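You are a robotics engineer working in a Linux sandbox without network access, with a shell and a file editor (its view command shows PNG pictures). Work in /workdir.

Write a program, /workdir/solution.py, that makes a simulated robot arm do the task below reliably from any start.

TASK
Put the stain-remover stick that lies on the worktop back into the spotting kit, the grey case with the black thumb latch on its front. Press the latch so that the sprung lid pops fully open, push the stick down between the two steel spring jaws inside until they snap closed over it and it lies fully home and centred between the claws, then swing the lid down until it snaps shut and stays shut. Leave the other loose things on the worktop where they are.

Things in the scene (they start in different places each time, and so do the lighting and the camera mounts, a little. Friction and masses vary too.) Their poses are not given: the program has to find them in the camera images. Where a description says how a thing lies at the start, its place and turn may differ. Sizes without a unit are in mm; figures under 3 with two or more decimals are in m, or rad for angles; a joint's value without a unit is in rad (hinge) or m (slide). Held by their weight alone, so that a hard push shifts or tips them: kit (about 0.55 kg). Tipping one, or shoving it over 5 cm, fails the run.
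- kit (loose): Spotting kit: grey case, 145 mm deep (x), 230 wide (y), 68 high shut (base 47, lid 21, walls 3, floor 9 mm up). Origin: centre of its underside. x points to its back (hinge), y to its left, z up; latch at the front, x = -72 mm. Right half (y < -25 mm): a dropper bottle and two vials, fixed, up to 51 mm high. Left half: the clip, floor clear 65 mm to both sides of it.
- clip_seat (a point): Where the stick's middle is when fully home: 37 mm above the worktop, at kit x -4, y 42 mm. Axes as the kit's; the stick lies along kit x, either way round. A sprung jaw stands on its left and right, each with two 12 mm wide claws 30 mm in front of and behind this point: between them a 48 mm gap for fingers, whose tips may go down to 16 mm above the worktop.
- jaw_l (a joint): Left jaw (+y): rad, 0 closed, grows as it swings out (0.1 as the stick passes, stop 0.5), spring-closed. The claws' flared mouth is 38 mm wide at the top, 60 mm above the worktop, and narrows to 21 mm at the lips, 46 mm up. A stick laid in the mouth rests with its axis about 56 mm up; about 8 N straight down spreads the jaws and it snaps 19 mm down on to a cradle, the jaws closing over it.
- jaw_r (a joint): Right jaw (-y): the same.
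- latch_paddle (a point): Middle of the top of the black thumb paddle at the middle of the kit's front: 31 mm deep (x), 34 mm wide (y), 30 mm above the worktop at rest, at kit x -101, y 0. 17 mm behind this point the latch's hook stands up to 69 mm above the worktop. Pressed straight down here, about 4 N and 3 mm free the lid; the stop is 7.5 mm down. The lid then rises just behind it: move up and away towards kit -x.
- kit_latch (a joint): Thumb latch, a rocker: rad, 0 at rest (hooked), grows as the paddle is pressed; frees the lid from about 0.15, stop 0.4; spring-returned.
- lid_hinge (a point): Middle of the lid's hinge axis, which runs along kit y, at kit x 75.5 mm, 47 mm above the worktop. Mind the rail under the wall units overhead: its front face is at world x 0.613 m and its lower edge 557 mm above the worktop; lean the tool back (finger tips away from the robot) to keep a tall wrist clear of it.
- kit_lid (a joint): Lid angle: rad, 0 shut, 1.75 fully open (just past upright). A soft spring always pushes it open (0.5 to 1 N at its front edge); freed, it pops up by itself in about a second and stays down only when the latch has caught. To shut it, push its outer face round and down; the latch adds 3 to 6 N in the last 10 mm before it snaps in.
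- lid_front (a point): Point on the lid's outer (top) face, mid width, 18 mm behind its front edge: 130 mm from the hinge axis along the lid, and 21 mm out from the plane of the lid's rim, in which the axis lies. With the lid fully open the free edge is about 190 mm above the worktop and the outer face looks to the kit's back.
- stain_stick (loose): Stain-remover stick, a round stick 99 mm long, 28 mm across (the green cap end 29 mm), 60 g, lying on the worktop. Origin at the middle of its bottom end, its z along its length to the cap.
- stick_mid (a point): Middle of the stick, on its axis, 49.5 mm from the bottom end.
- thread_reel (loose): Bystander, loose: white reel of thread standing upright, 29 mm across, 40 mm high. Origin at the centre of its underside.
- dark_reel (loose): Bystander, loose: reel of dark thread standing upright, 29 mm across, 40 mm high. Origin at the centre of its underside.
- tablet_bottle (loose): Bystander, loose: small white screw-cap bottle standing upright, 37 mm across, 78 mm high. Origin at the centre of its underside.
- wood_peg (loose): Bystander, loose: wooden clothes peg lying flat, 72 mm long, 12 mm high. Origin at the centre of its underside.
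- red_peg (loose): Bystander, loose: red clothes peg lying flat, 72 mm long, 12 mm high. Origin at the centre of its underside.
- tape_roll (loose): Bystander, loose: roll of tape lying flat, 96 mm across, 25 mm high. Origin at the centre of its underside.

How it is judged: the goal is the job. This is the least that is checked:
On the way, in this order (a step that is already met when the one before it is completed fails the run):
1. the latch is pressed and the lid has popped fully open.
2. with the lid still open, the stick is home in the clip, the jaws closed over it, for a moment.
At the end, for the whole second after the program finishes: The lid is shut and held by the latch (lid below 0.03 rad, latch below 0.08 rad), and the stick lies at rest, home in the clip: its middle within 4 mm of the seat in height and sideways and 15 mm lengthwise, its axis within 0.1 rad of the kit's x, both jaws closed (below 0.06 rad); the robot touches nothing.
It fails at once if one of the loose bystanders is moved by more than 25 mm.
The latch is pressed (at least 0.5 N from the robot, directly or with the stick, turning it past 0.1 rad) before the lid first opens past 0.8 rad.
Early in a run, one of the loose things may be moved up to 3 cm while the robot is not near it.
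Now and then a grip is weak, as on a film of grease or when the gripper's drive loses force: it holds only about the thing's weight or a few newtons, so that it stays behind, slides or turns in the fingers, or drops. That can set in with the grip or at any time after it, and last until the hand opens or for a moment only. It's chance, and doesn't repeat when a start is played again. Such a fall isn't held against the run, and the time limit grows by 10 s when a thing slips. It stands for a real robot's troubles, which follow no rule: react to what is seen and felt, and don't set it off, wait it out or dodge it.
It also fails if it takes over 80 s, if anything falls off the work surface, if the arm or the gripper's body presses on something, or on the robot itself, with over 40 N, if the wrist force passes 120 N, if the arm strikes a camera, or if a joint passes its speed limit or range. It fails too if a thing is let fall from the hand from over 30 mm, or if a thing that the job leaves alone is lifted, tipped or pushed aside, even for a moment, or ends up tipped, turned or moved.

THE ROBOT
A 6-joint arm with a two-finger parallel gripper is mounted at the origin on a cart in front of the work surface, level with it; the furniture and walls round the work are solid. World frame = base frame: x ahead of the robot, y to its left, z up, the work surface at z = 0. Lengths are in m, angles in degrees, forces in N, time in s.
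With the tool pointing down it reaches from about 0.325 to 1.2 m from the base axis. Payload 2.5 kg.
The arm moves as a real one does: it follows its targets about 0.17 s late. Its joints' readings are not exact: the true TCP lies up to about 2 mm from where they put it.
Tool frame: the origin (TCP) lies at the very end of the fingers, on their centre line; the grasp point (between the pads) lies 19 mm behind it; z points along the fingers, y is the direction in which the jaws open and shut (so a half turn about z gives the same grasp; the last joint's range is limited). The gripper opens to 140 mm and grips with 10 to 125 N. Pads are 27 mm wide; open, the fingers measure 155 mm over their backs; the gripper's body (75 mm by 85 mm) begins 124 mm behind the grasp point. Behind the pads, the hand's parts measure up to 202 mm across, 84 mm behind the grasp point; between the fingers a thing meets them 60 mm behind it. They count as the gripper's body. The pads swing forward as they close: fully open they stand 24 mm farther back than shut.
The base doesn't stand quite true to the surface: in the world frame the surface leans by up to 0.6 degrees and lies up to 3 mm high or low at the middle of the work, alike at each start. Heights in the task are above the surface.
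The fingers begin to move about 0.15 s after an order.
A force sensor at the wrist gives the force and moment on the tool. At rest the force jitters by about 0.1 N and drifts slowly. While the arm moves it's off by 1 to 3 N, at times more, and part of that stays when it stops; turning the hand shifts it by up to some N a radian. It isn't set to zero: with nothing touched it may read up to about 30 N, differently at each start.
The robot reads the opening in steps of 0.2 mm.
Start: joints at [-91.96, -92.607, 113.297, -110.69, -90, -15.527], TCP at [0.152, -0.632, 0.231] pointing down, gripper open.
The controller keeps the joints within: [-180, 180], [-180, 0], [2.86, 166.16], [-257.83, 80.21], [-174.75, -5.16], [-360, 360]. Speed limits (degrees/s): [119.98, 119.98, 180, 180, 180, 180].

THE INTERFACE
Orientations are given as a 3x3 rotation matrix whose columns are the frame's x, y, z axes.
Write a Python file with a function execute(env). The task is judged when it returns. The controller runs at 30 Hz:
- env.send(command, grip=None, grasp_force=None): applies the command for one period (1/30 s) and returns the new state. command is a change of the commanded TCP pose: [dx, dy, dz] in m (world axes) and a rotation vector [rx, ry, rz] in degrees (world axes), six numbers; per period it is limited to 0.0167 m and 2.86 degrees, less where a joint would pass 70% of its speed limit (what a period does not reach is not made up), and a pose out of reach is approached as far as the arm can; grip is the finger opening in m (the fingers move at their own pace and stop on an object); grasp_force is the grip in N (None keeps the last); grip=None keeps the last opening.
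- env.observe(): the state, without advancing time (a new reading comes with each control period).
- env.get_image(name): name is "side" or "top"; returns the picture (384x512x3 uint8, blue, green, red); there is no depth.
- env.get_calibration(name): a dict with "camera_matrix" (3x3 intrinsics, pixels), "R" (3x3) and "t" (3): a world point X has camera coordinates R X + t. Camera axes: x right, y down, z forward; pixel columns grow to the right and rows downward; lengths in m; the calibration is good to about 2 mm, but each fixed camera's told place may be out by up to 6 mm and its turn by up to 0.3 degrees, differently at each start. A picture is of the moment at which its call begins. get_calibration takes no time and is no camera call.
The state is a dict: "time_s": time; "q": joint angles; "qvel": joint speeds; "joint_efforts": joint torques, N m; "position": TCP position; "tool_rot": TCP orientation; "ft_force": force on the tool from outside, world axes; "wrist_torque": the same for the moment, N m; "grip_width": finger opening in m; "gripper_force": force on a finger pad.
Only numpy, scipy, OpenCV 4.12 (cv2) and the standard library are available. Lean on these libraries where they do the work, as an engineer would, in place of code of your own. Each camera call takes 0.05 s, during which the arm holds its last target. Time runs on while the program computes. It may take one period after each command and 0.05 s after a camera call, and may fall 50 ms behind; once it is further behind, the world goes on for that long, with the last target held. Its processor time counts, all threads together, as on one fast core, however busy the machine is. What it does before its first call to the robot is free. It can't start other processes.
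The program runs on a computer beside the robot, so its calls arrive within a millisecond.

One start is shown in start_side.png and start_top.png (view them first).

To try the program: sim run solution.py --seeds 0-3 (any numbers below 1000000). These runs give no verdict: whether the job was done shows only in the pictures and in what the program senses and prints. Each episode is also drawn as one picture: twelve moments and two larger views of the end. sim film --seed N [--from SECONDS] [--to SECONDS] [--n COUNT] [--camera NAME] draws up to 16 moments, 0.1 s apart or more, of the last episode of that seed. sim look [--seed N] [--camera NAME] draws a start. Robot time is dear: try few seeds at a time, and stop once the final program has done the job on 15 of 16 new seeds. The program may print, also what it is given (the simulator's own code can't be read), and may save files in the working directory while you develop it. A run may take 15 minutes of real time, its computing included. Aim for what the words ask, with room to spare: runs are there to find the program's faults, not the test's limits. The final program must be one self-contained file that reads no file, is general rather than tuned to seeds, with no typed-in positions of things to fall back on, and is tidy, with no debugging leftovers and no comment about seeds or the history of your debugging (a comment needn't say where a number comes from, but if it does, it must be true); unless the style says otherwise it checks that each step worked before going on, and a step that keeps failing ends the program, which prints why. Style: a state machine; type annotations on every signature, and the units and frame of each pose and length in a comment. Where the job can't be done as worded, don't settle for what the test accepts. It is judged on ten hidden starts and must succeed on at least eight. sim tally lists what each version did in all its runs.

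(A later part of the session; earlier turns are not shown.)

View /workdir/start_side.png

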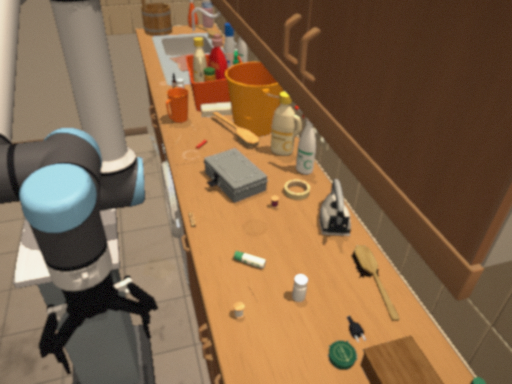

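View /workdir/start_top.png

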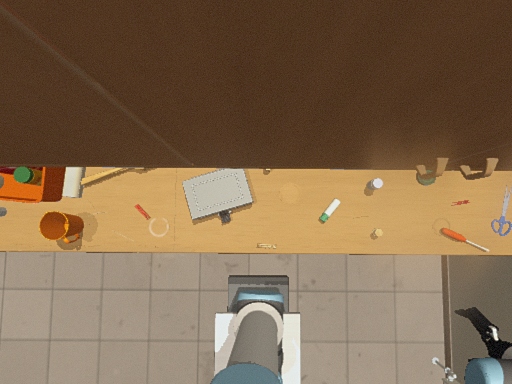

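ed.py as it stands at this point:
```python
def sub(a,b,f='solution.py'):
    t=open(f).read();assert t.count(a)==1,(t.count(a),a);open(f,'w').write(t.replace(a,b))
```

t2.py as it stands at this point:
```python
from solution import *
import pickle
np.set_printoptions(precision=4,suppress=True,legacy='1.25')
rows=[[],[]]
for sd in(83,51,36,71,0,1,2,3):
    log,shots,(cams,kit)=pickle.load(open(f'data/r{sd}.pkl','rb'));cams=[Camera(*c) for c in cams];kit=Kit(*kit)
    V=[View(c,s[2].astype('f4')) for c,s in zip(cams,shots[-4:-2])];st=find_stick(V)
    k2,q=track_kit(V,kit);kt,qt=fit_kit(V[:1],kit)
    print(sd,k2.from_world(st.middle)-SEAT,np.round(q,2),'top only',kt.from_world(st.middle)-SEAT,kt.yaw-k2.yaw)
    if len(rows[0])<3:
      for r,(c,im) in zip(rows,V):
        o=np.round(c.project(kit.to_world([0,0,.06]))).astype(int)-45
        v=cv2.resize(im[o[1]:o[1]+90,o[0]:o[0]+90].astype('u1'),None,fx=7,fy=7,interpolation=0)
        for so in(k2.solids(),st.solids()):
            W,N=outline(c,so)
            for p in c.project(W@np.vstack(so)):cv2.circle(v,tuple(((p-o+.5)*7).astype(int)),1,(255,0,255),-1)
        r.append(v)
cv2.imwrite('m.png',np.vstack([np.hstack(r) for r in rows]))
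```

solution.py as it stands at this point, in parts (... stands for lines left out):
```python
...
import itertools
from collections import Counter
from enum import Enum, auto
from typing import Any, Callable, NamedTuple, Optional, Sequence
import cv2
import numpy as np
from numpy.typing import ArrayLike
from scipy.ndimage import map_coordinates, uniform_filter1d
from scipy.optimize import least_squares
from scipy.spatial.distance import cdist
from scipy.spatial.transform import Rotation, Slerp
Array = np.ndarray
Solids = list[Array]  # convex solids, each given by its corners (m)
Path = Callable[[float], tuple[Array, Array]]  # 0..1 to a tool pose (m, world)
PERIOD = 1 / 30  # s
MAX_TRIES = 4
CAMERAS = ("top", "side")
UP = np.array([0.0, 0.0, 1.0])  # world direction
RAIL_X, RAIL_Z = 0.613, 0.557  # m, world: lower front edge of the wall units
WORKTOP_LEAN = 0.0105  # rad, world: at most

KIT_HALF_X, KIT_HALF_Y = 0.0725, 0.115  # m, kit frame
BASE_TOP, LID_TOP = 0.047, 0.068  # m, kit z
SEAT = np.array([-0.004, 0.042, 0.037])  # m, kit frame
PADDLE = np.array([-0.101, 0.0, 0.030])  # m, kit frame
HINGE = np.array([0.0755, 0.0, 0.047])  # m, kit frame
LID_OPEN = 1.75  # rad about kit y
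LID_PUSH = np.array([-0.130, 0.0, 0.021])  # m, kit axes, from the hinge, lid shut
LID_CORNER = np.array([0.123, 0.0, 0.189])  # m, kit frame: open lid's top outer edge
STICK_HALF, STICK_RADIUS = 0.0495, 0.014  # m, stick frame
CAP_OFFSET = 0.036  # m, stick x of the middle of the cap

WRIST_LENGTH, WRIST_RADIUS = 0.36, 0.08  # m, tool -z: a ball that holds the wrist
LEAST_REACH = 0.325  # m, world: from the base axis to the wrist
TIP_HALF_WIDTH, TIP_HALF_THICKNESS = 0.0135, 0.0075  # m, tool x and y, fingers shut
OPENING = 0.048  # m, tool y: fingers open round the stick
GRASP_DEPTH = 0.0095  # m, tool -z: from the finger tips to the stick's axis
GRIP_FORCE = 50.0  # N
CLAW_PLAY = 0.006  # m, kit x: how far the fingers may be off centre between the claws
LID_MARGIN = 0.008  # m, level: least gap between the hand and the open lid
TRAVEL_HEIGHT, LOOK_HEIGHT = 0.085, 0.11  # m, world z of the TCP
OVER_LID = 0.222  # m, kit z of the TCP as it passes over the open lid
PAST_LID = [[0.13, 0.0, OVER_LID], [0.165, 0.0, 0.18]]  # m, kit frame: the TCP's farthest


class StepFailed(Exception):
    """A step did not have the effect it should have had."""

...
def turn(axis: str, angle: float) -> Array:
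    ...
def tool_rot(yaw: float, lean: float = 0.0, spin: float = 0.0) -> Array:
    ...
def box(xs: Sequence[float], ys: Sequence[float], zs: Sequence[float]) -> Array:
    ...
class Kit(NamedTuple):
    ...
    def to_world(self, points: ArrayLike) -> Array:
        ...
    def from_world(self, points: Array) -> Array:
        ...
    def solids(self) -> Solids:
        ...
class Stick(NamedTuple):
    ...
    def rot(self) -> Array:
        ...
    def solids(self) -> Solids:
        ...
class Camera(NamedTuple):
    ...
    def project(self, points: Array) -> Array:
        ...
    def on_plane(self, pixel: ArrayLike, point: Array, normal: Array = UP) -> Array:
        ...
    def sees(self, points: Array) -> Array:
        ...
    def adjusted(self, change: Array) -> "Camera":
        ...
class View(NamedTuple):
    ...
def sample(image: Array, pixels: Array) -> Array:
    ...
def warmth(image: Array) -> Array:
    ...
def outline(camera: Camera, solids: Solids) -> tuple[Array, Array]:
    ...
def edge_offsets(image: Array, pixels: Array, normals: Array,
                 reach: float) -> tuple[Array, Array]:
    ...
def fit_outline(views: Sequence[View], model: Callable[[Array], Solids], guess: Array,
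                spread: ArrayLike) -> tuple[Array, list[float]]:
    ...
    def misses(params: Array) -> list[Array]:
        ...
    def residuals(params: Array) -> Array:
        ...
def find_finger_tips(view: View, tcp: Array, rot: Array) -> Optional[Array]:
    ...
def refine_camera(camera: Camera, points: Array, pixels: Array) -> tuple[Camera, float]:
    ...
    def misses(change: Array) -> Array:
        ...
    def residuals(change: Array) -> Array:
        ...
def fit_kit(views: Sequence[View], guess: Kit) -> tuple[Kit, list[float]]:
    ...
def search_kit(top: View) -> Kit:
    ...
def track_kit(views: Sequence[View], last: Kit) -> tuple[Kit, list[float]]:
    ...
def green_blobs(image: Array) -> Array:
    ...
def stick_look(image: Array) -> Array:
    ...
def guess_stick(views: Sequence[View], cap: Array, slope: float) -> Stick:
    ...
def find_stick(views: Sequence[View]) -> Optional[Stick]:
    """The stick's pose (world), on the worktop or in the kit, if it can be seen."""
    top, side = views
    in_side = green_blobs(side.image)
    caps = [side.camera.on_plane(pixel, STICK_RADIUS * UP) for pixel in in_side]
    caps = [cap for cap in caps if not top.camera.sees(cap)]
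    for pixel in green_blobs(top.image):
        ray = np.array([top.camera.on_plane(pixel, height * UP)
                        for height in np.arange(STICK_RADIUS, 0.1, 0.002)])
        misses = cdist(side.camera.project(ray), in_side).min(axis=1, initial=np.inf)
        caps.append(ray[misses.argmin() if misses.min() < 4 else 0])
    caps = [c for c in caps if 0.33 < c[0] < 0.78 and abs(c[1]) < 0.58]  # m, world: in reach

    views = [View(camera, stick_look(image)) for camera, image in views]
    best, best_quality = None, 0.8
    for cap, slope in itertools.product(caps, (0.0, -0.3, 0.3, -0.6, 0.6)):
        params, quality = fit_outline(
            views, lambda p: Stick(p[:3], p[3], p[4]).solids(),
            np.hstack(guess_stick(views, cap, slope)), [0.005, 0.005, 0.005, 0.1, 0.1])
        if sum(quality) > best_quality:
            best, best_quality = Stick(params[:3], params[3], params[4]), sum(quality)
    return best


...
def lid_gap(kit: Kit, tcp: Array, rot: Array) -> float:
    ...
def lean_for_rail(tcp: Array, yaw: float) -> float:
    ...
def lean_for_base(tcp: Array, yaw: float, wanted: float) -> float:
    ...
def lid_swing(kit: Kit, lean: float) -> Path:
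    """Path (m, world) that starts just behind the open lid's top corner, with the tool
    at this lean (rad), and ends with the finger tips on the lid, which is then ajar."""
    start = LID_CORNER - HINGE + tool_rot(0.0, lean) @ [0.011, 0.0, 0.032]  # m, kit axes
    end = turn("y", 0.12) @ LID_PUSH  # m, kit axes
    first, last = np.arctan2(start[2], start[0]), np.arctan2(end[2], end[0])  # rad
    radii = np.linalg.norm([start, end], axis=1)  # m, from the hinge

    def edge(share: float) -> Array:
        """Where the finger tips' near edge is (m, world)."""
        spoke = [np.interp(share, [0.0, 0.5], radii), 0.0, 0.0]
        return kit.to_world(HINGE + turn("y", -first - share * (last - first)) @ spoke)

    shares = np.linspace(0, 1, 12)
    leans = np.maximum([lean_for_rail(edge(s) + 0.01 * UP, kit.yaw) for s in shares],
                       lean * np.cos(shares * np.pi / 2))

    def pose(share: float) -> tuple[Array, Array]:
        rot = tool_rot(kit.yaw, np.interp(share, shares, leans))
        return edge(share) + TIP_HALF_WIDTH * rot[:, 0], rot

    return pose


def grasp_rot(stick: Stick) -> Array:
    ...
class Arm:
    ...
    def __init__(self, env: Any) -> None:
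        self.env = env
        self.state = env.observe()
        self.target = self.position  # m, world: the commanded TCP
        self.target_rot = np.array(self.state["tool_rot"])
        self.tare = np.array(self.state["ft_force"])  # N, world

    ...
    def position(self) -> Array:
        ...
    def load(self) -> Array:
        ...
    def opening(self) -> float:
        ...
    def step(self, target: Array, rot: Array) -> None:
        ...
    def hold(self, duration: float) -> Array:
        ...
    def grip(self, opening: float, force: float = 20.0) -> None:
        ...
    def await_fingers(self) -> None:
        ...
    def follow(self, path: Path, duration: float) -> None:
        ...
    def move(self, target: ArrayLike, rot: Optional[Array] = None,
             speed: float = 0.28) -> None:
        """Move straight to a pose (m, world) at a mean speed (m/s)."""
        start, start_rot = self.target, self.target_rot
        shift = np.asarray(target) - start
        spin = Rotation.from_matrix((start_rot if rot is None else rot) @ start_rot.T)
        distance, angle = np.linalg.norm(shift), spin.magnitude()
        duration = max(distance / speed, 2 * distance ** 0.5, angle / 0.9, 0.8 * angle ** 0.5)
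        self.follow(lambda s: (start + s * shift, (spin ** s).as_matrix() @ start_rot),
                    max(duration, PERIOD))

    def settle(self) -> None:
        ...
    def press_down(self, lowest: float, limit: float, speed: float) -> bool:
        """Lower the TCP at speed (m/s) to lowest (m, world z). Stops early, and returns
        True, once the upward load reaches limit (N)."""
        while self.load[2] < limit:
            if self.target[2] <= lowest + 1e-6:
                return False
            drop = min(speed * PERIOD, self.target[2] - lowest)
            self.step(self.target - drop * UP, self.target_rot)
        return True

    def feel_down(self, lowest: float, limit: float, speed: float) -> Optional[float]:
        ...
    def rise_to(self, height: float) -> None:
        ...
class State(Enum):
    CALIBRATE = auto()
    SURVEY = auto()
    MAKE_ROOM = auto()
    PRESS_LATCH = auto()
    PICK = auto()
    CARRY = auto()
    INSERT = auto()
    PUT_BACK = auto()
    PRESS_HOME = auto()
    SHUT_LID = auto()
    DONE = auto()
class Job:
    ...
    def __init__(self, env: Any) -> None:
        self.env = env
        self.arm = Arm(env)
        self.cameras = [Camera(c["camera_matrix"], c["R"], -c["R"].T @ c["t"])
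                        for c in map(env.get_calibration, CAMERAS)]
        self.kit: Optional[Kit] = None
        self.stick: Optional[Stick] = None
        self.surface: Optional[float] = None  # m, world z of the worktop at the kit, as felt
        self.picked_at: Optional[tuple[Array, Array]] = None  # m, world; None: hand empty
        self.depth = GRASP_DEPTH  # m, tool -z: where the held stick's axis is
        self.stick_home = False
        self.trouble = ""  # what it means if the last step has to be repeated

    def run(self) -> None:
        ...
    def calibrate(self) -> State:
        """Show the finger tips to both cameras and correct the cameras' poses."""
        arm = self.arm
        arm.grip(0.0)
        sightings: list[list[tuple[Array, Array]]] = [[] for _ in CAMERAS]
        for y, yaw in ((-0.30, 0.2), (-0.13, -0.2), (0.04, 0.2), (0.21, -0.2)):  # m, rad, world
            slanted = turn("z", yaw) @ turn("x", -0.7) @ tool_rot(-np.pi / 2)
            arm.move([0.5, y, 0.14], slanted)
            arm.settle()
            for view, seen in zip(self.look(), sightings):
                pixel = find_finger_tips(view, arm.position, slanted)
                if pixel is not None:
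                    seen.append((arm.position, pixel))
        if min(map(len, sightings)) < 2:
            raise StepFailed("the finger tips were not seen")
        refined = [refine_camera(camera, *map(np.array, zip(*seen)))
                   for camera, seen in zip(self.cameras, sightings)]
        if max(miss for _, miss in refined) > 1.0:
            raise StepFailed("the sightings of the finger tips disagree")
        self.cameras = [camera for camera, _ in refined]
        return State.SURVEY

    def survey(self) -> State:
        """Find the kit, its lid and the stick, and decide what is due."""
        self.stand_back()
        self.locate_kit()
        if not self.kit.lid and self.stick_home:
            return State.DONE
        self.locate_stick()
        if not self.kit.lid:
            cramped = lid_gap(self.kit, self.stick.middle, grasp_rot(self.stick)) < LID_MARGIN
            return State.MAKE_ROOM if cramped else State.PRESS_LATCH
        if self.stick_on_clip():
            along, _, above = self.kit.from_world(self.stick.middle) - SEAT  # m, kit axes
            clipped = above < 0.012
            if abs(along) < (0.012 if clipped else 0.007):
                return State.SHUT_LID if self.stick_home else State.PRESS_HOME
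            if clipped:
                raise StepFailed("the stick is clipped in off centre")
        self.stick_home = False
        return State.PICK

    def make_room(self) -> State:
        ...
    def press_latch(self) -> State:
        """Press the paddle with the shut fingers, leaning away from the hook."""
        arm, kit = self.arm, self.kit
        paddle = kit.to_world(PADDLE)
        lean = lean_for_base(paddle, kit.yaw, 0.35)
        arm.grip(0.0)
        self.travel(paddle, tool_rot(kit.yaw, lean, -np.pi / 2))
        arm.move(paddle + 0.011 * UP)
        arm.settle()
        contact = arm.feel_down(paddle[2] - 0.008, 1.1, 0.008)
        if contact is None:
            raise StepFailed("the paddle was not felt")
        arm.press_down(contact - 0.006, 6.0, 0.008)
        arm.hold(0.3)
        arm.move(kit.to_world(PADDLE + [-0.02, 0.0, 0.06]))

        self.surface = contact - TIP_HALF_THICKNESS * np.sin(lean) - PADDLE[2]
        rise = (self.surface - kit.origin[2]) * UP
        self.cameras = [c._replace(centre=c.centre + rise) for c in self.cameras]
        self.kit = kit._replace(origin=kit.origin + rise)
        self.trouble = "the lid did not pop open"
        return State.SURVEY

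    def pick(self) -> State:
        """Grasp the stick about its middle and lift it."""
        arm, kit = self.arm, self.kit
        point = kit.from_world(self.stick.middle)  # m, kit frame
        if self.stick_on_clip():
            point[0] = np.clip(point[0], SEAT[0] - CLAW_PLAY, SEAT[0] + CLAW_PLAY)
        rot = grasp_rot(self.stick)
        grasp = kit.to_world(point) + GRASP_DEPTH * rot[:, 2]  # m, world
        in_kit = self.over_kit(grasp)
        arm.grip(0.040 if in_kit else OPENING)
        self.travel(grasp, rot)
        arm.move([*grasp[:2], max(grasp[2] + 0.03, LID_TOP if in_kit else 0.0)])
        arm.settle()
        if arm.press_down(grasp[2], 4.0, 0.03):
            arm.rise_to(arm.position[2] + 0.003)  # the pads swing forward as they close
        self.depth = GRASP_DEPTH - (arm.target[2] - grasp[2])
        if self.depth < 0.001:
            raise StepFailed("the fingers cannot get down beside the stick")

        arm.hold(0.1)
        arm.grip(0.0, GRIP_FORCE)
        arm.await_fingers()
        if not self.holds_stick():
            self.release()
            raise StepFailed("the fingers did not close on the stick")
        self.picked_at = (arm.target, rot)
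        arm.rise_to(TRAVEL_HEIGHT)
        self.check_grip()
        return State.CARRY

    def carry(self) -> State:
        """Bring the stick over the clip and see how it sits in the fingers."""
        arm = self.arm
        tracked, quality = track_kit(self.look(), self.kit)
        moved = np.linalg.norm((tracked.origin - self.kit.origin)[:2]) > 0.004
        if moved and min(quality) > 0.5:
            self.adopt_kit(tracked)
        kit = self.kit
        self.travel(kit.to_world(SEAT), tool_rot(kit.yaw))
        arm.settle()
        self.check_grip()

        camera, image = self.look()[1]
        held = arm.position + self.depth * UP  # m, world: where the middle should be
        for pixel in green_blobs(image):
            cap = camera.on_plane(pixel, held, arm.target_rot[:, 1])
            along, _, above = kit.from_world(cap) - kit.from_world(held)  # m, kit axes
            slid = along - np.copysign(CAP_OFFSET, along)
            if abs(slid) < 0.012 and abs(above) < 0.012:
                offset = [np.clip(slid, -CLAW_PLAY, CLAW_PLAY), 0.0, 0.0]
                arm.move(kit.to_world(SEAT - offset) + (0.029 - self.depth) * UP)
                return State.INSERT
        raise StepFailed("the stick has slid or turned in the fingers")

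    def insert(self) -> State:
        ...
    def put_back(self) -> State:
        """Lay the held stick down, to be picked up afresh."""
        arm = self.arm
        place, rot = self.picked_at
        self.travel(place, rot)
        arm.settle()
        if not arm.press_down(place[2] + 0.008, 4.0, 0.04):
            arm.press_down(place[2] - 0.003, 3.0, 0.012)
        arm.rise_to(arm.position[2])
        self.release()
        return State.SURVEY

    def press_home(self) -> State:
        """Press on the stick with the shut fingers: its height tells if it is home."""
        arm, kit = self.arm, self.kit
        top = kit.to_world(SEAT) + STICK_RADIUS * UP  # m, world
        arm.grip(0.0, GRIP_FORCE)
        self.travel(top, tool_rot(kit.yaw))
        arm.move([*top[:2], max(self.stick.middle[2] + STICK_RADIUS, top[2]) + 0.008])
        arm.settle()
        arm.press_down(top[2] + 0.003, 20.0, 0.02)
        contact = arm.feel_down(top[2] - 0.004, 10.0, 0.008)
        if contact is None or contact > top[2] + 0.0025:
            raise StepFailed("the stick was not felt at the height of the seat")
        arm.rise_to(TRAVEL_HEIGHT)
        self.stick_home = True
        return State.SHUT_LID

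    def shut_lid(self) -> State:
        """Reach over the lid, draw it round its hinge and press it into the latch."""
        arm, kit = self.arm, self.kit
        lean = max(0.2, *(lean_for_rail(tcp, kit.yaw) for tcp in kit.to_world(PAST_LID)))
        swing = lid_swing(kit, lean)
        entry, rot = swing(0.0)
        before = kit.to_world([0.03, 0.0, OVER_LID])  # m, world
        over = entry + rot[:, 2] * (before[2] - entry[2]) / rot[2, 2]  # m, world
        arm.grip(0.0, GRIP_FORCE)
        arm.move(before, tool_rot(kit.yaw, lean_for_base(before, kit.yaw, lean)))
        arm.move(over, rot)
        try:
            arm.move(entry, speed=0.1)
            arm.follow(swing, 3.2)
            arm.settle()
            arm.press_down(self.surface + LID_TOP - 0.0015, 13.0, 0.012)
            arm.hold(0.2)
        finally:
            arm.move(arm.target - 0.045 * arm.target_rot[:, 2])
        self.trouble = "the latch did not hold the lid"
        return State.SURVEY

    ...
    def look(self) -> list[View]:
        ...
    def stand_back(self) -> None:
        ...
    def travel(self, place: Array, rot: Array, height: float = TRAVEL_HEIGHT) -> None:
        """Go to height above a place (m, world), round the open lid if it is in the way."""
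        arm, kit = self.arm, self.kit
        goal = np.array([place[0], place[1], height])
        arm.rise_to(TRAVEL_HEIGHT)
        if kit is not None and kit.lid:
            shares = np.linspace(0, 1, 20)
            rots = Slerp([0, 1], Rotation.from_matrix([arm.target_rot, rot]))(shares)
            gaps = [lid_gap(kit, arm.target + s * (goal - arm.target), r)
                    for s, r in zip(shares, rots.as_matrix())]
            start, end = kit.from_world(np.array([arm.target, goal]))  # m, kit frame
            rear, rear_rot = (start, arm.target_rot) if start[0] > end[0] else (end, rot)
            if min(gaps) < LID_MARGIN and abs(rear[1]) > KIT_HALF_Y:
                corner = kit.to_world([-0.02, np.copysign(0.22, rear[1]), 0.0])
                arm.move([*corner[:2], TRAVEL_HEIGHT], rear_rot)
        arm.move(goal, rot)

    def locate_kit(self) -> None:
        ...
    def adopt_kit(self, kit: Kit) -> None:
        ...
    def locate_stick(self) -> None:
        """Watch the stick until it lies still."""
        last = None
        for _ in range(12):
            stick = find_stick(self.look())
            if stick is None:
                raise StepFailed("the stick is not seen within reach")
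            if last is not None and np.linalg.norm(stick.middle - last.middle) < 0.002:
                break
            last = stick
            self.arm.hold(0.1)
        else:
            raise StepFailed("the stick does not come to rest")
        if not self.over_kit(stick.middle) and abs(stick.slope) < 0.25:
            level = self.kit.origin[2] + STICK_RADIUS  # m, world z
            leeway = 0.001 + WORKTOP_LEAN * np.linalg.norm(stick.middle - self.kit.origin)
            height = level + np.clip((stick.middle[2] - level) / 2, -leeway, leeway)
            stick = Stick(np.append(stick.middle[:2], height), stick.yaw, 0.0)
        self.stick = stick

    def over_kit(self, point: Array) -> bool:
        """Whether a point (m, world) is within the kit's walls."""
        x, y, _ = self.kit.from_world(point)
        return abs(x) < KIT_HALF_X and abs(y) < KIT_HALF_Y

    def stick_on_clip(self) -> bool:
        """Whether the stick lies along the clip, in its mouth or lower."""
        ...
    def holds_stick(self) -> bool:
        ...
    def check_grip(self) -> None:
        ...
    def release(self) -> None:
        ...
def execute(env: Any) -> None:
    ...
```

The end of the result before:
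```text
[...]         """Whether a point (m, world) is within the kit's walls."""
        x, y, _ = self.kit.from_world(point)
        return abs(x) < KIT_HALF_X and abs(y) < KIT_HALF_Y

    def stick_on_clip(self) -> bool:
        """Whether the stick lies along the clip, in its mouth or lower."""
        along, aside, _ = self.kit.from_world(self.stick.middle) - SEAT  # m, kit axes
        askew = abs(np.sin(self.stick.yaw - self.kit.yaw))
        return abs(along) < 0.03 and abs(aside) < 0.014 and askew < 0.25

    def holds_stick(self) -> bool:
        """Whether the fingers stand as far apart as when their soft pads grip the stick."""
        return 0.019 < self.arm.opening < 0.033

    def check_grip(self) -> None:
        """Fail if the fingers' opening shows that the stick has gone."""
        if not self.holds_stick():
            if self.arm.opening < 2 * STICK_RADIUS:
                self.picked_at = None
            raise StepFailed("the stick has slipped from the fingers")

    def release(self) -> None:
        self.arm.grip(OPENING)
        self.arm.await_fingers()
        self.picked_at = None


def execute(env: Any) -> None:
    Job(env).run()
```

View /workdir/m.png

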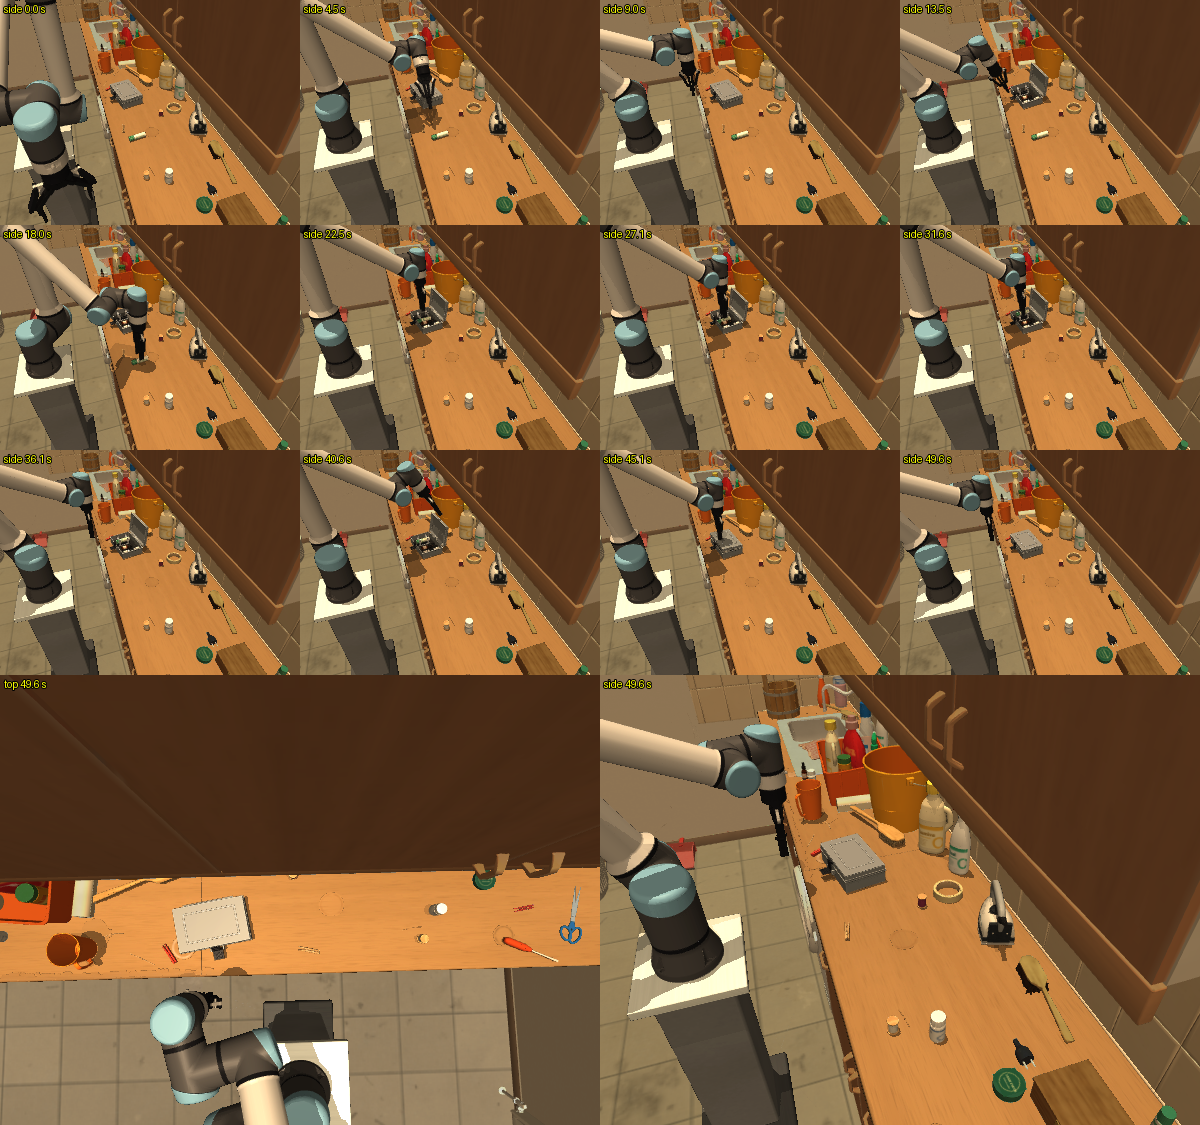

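```bash
cd /workdir; python3 - <<'E'
from ed import sub
sub('''        self.stick_home = False
        self.trouble = ""''','''        self.stroke = 0.006  # m, world -z: how far the paddle is pressed
        self.stick_home = False
        self.trouble = ""''')
sub('''        arm.press_down(contact - 0.006, 6.0, 0.008)
''','''        arm.press_down(contact - self.stroke, 6.5, 0.008)
        self.stroke += 0.001  # a further try goes deeper
''')
sub('''        if not self.over_kit(stick.middle) and abs(stick.slope) < 0.25:
''','''        propped = abs(stick.slope) > 0.25 and self.over_kit(stick.middle, STICK_HALF)
        if not propped and not self.over_kit(stick.middle):
''')
sub('''point: Array) -> bool:
        """Whether a point (m, world) is within the kit's walls."""''','''point: Array, margin: float = 0.0) -> bool:
        """Whether a point (m, world) is at most margin (m) outside the kit's walls."""''')
sub('abs(x) < KIT_HALF_X and abs(y) < KIT_HALF_Y','abs(x) < KIT_HALF_X + margin and abs(y) < KIT_HALF_Y + margin')
sub('''        if sum(quality) > best_quality:
            best, best_quality = Stick(params[:3], params[3], params[4]), sum(quality)''','''        score = sum(quality) - 0.4 * abs(params[4])  # a level stick is likelier
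        if score > best_score:
            best, best_score = Stick(params[:3], params[3], params[4]), score''')
sub('best, best_quality = None, 0.8','best, best_score = None, 0.75')
sub('''        arm.rise_to(TRAVEL_HEIGHT)
        self.stick_home = True''','''        along = kit.from_world(self.stick.middle)[0] - SEAT[0]  # m, kit x
        print(f"         stick home: {1000 * (contact - top[2]):+.1f} mm in height, "
              f"{1000 * along:+.1f} mm lengthwise")
        arm.rise_to(TRAVEL_HEIGHT)
        self.stick_home = True''')
# units and frames on the remaining poses and lengths
for a,c in [('paddle = kit.to_world(PADDLE)','m, world'),('arm.move([0.5, y, 0.14], slanted)','m, world'),
 ('contact = arm.feel_down(paddle[2] - 0.008, 1.1, 0.008)','m, world z'),('rise = (self.surface - kit.origin[2]) * UP','m, world: felt less seen'),
 ('        rot = grasp_rot(self.stick)','world'),('cap = camera.on_plane(pixel, held, arm.target_rot[:, 1])','m, world'),
 ('slid = along - np.copysign(CAP_OFFSET, along)','m, kit x'),('CLAW_PLAY), 0.0, 0.0]','m, kit axes'),('place, rot = self.picked_at','m, world'),
 ('contact = arm.feel_down(top[2] - 0.004, 10.0, 0.008)','m, world z'),('entry, rot = swing(0.0)','m, world'),
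 ('goal = np.array([place[0], place[1], height])','m, world'),('start, start_rot = self.target, self.target_rot','m, world'),
 ('shift = np.asarray(target) - start','m, world'),('self.target_rot = np.array(self.state["tool_rot"])','world'),
 ('np.copysign(0.22, rear[1]), 0.0])','m, world'),('y), 0.0])','m, world'),('self.kit: Optional[Kit] = None','m, world'),('self.stick: Optional[Stick] = None','m, world')]:
    sub(a+'\n',a+'  # '+c+'\n')
sub('''        for y, yaw in ((-0.30, 0.2), (-0.13, -0.2), (0.04, 0.2), (0.21, -0.2)):  # m, rad, world''','''        for y, yaw in SHOW_POSES:''')
sub('OVER_LID = 0.222','SHOW_POSES = ((-0.30, 0.2), (-0.13, -0.2), (0.04, 0.2), (0.21, -0.2))  # world y (m), yaw\nOVER_LID = 0.222')
import pickle,cv2,numpy as np
T=[]
for sd in(0,1,2,3,4,6,8,36,48,51,71,83):
    _,sh,_=pickle.load(open(f'data/r{sd}.pkl','rb'));a,b=sh[9][2],sh[-1][2]
    T.append(cv2.resize(cv2.addWeighted(cv2.absdiff(a,b),4,b,.25,0)[110:330,150:370],None,fx=1.8,fy=1.8))
cv2.imwrite('m.png',np.vstack([np.hstack(T[i:i+4]) for i in(0,4,8)]))
E
sim run solution.py --seeds 1000-1007 > f1.txt; grep -vE '^ +[0-9.]+ s  ' f1.txt
```

View /workdir/m.png

```text
seed 1000: ran (40.89 s, 0.33 s of it while the program computed)
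  peaks (forces smoothed over 0.04 s; joint_speed as a share of its limit): {'wrist_N': 24.98, 'joint_speed': 0.53}
  printed:
             stick home: +0.8 mm in height, +0.5 mm lengthwise
    Done: the stick is home and the lid is latched.
seed 1001: ran (42.48 s, 0.32 s of it while the program computed)
  peaks (forces smoothed over 0.04 s; joint_speed as a share of its limit): {'wrist_N': 24.12, 'joint_speed': 0.53}
  printed:
             stick home: +0.5 mm in height, +1.6 mm lengthwise
    Done: the stick is home and the lid is latched.
seed 1002: ran (42.6 s, 0.2 s of it while the program computed)
  peaks (forces smoothed over 0.04 s; joint_speed as a share of its limit): {'wrist_N': 25.62, 'joint_speed': 0.64}
  printed:
             stick home: +0.5 mm in height, -0.3 mm lengthwise
    Done: the stick is home and the lid is latched.
seed 1003: ran (43.08 s, 0.17 s of it while the program computed)
  peaks (forces smoothed over 0.04 s; joint_speed as a share of its limit): {'wrist_N': 23.24, 'joint_speed': 0.53}
  printed:
             stick home: +0.8 mm in height, +0.9 mm lengthwise
    Done: the stick is home and the lid is latched.
seed 1004: ran (43.1 s, 0.23 s of it while the program computed)
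  peaks (forces smoothed over 0.04 s; joint_speed as a share of its limit): {'wrist_N': 22.32, 'joint_speed': 0.53}
  printed:
             stick home: +1.1 mm in height, +0.5 mm lengthwise
    Done: the stick is home and the lid is latched.
seed 1005: ran (43.13 s, 0.27 s of it while the program computed)
  peaks (forces smoothed over 0.04 s; joint_speed as a share of its limit): {'wrist_N': 25.93, 'joint_speed': 0.53}
  printed:
             stick home: +0.7 mm in height, +0.8 mm lengthwise
    Done: the stick is home and the lid is latched.
seed 1006: ran (43.68 s, 0.28 s of it while the program computed)
  peaks (forces smoothed over 0.04 s; joint_speed as a share of its limit): {'wrist_N': 22.59, 'joint_speed': 0.69}
  printed:
             stick home: +0.6 mm in height, +1.3 mm lengthwise
    Done: the stick is home and the lid is latched.
seed 1007: ran (44.25 s, 0.18 s of it while the program computed)
  peaks (forces smoothed over 0.04 s; joint_speed as a share of its limit): {'wrist_N': 25.52, 'joint_speed': 0.6}
  printed:
             stick home: +0.5 mm in height, -1.5 mm lengthwise
    Done: the stick is home and the lid is latched.
seed 1000 drawn, picture: /workdir/pics/film_36_1000.png
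seed 1001 drawn, picture: /workdir/pics/film_36_1001.png
seed 1002 drawn, picture: /workdir/pics/film_36_1002.png
seed 1003 drawn, picture: /workdir/pics/film_36_1003.png
seed 1004 drawn, picture: /workdir/pics/film_36_1004.png
seed 1005 drawn, picture: /workdir/pics/film_36_1005.png
seed 1006 drawn, picture: /workdir/pics/film_36_1006.png
seed 1007 drawn, picture: /workdir/pics/film_36_1007.png
8 run
```

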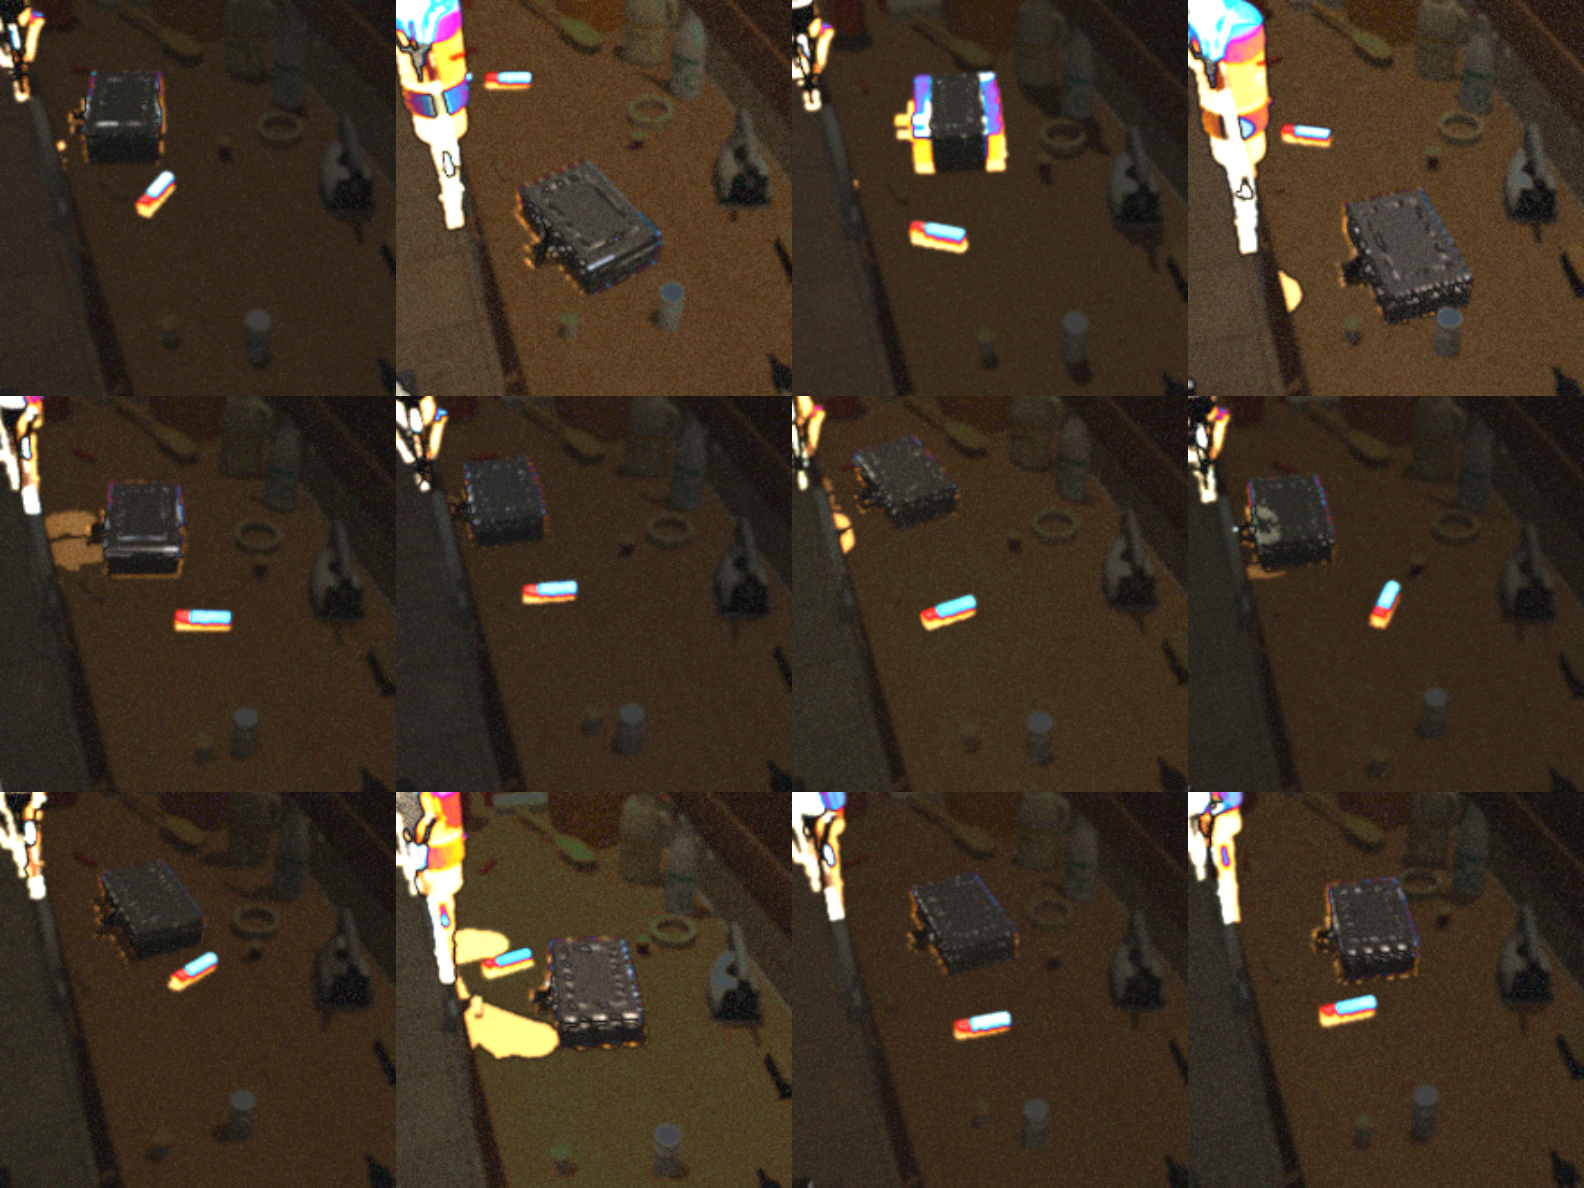

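```bash
cd /workdir; sim run solution.py --seeds 1008-1015 > f2.txt; sim run solution.py --seeds 9 > f3.txt; cat f2.txt f3.txt | grep -vE '^ +[0-9.]+ s  |drawn|printed'; sim tally
python3 - <<'E'
import re,cv2,numpy as np,ast
F=re.findall(r'/workdir/pics/\S+png',open('f1.txt').read()+open('f2.txt').read())
T=[]
for f in F:
    im=cv2.imread(f);T.append(np.hstack([cv2.resize(im[500:640,90:210],(240,280),interpolation=cv2.INTER_CUBIC),im[775:1055,780:1020]]))
cv2.imwrite('m.png',np.vstack([np.hstack(T[i:i+4]) for i in range(0,16,4)]))
src=open('solution.py').read();t=ast.parse(src)
print('unannotated',[n.name for n in ast.walk(t) if isinstance(n,ast.FunctionDef) and (n.returns is None or any(a.annotation is None and a.arg!='self' for a in n.args.args))])
print('unused',[w for w in set(re.findall(r'\b[A-Z][A-Z_]{2,}\b|(?<=def )\w+',src)) if len(re.findall(r'\b'+w+r'\b',src))<2],re.findall(r'seed|open\(|pickle|debug',src),len(src.splitlines()))
E
```

View /workdir/m.png

```text
seed 1008: ran (43.7 s, 0.23 s of it while the program computed)
  peaks (forces smoothed over 0.04 s; joint_speed as a share of its limit): {'wrist_N': 38.11, 'joint_speed': 0.68}
             stick home: +0.3 mm in height, -0.1 mm lengthwise
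    Done: the stick is home and the lid is latched.
seed 1009: ran (43.13 s, 0.23 s of it while the program computed)
  peaks (forces smoothed over 0.04 s; joint_speed as a share of its limit): {'wrist_N': 25.6, 'joint_speed': 0.53}
             stick home: +1.3 mm in height, -1.2 mm lengthwise
    Done: the stick is home and the lid is latched.
seed 1010: ran (43.59 s, 0.29 s of it while the program computed)
  peaks (forces smoothed over 0.04 s; joint_speed as a share of its limit): {'wrist_N': 27.63, 'joint_speed': 0.53}
             stick home: +0.3 mm in height, -0.3 mm lengthwise
    Done: the stick is home and the lid is latched.
seed 1011: ran (43.83 s, 0.29 s of it while the program computed)
  peaks (forces smoothed over 0.04 s; joint_speed as a share of its limit): {'wrist_N': 25.67, 'joint_speed': 0.62}
             stick home: +0.8 mm in height, +2.3 mm lengthwise
    Done: the stick is home and the lid is latched.
seed 1012: ran (40.95 s, 0.25 s of it while the program computed)
  peaks (forces smoothed over 0.04 s; joint_speed as a share of its limit): {'wrist_N': 27.08, 'joint_speed': 0.53}
             stick home: +0.5 mm in height, -1.0 mm lengthwise
    Done: the stick is home and the lid is latched.
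seed 1013: ran (42.75 s, 0.35 s of it while the program computed)
  peaks (forces smoothed over 0.04 s; joint_speed as a share of its limit): {'wrist_N': 20.2, 'joint_speed': 0.53}
             stick home: +1.0 mm in height, -1.0 mm lengthwise
    Done: the stick is home and the lid is latched.
seed 1014: ran (43.83 s, 0.23 s of it while the program computed)
  peaks (forces smoothed over 0.04 s; joint_speed as a share of its limit): {'wrist_N': 27.41, 'joint_speed': 0.63}
             stick home: +0.3 mm in height, -1.0 mm lengthwise
    Done: the stick is home and the lid is latched.
seed 1015: ran (42.41 s, 0.41 s of it while the program computed)
  peaks (forces smoothed over 0.04 s; joint_speed as a share of its limit): {'wrist_N': 28.88, 'joint_speed': 0.53}
             stick home: +0.8 mm in height, -0.3 mm lengthwise
    Done: the stick is home and the lid is latched.
8 run
seed 9: ran (40.98 s, 0.12 s of it while the program computed)
  peaks (forces smoothed over 0.04 s; joint_speed as a share of its limit): {'wrist_N': 28.07, 'joint_speed': 0.67}
             stick home: +0.3 mm in height, -1.5 mm lengthwise
    Done: the stick is home and the lid is latched.
1 run
versions 1-1: 1 runs
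version 2, grab.py: 12 runs, on seeds 0-11; peak wrist force 0 N, highest fall 0 mm, largest shift of a thing to be left alone 0 mm
version 3, ex1.py: 1 runs, on seeds 0; peak wrist force 12 N, highest fall 0 mm, largest shift of a thing to be left alone 0 mm
version 4, dev.py: 1 runs, on seeds 0; peak wrist force 9 N, highest fall 0 mm, largest shift of a thing to be left alone 0 mm
version 5, dev.py: 1 runs, on seeds 0; peak wrist force 74 N, highest fall 0 mm, largest shift of a thing to be left alone 0 mm
version 6, dev.py: 1 runs, on seeds 0; peak wrist force 66 N, highest fall 0 mm, largest shift of a thing to be left alone 0 mm
version 7, dev.py: 3 runs, on seeds 1-3; peak wrist force 46 N, highest fall 6 mm, largest shift of a thing to be left alone 0 mm
version 8, dev.py: 4 runs, on seeds 36,51,71,83; peak wrist force 28 N, highest fall 0 mm, largest shift of a thing to be left alone 0 mm
version 9, dev_inject.py: 1 runs, on seeds 48; peak wrist force 29 N, highest fall 0 mm, largest shift of a thing to be left alone 0 mm
version 10, dev_inject.py: 1 runs, on seeds 4; peak wrist force 27 N, highest fall 57 mm, largest shift of a thing to be left alone 0 mm
version 11, dev_inject.py: 1 runs, on seeds 6; peak wrist force 29 N, highest fall 28 mm, largest shift of a thing to be left alone 0 mm
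version 12, dev_inject.py: 1 runs, on seeds 8; peak wrist force 26 N, highest fall 49 mm, largest shift of a thing to be left alone 0 mm
version 13, solution.py as it stands: 17 runs, on seeds 9,1000-1015; peak wrist force 38 N, highest fall 0 mm, largest shift of a thing to be left alone 0 mm
unannotated []
unused ['CC_STAT_AREA', 'INTER_LINEAR', 'execute'] [] 921
```

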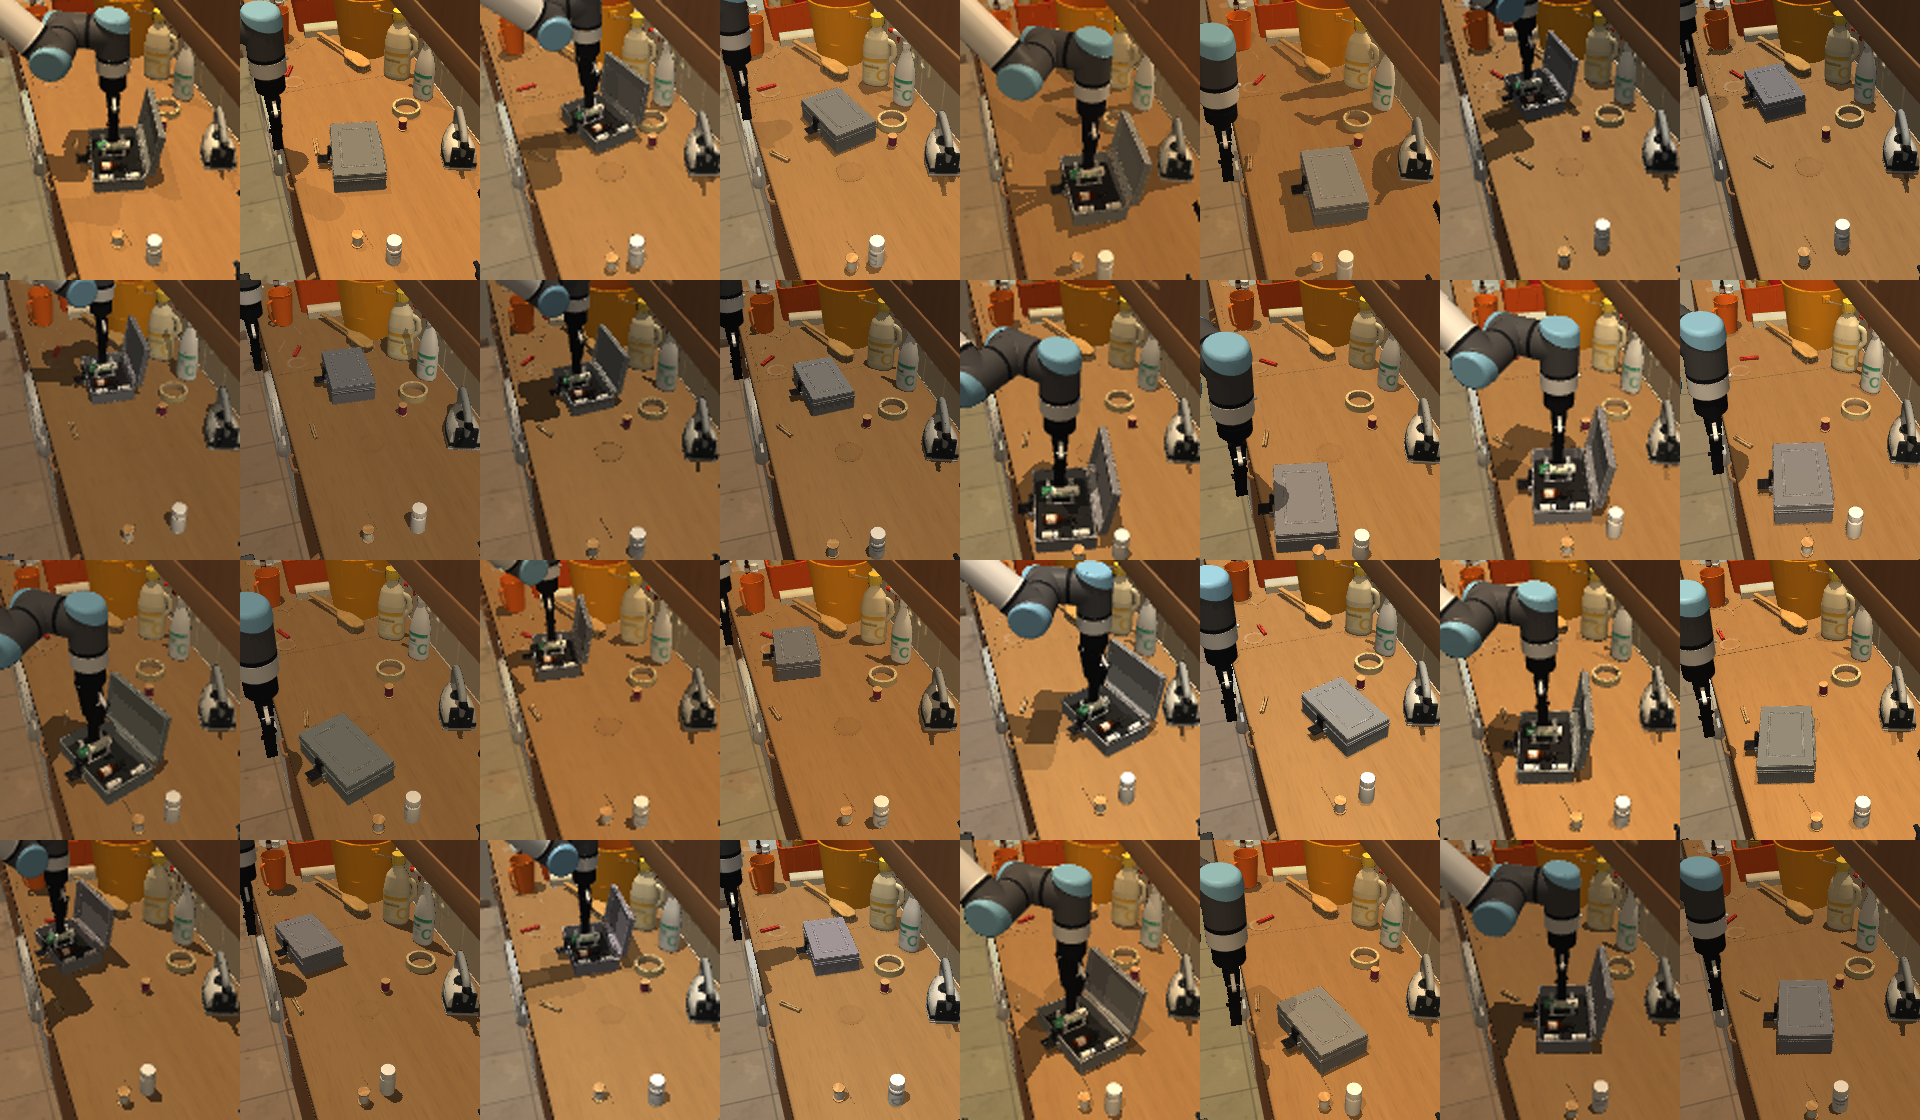

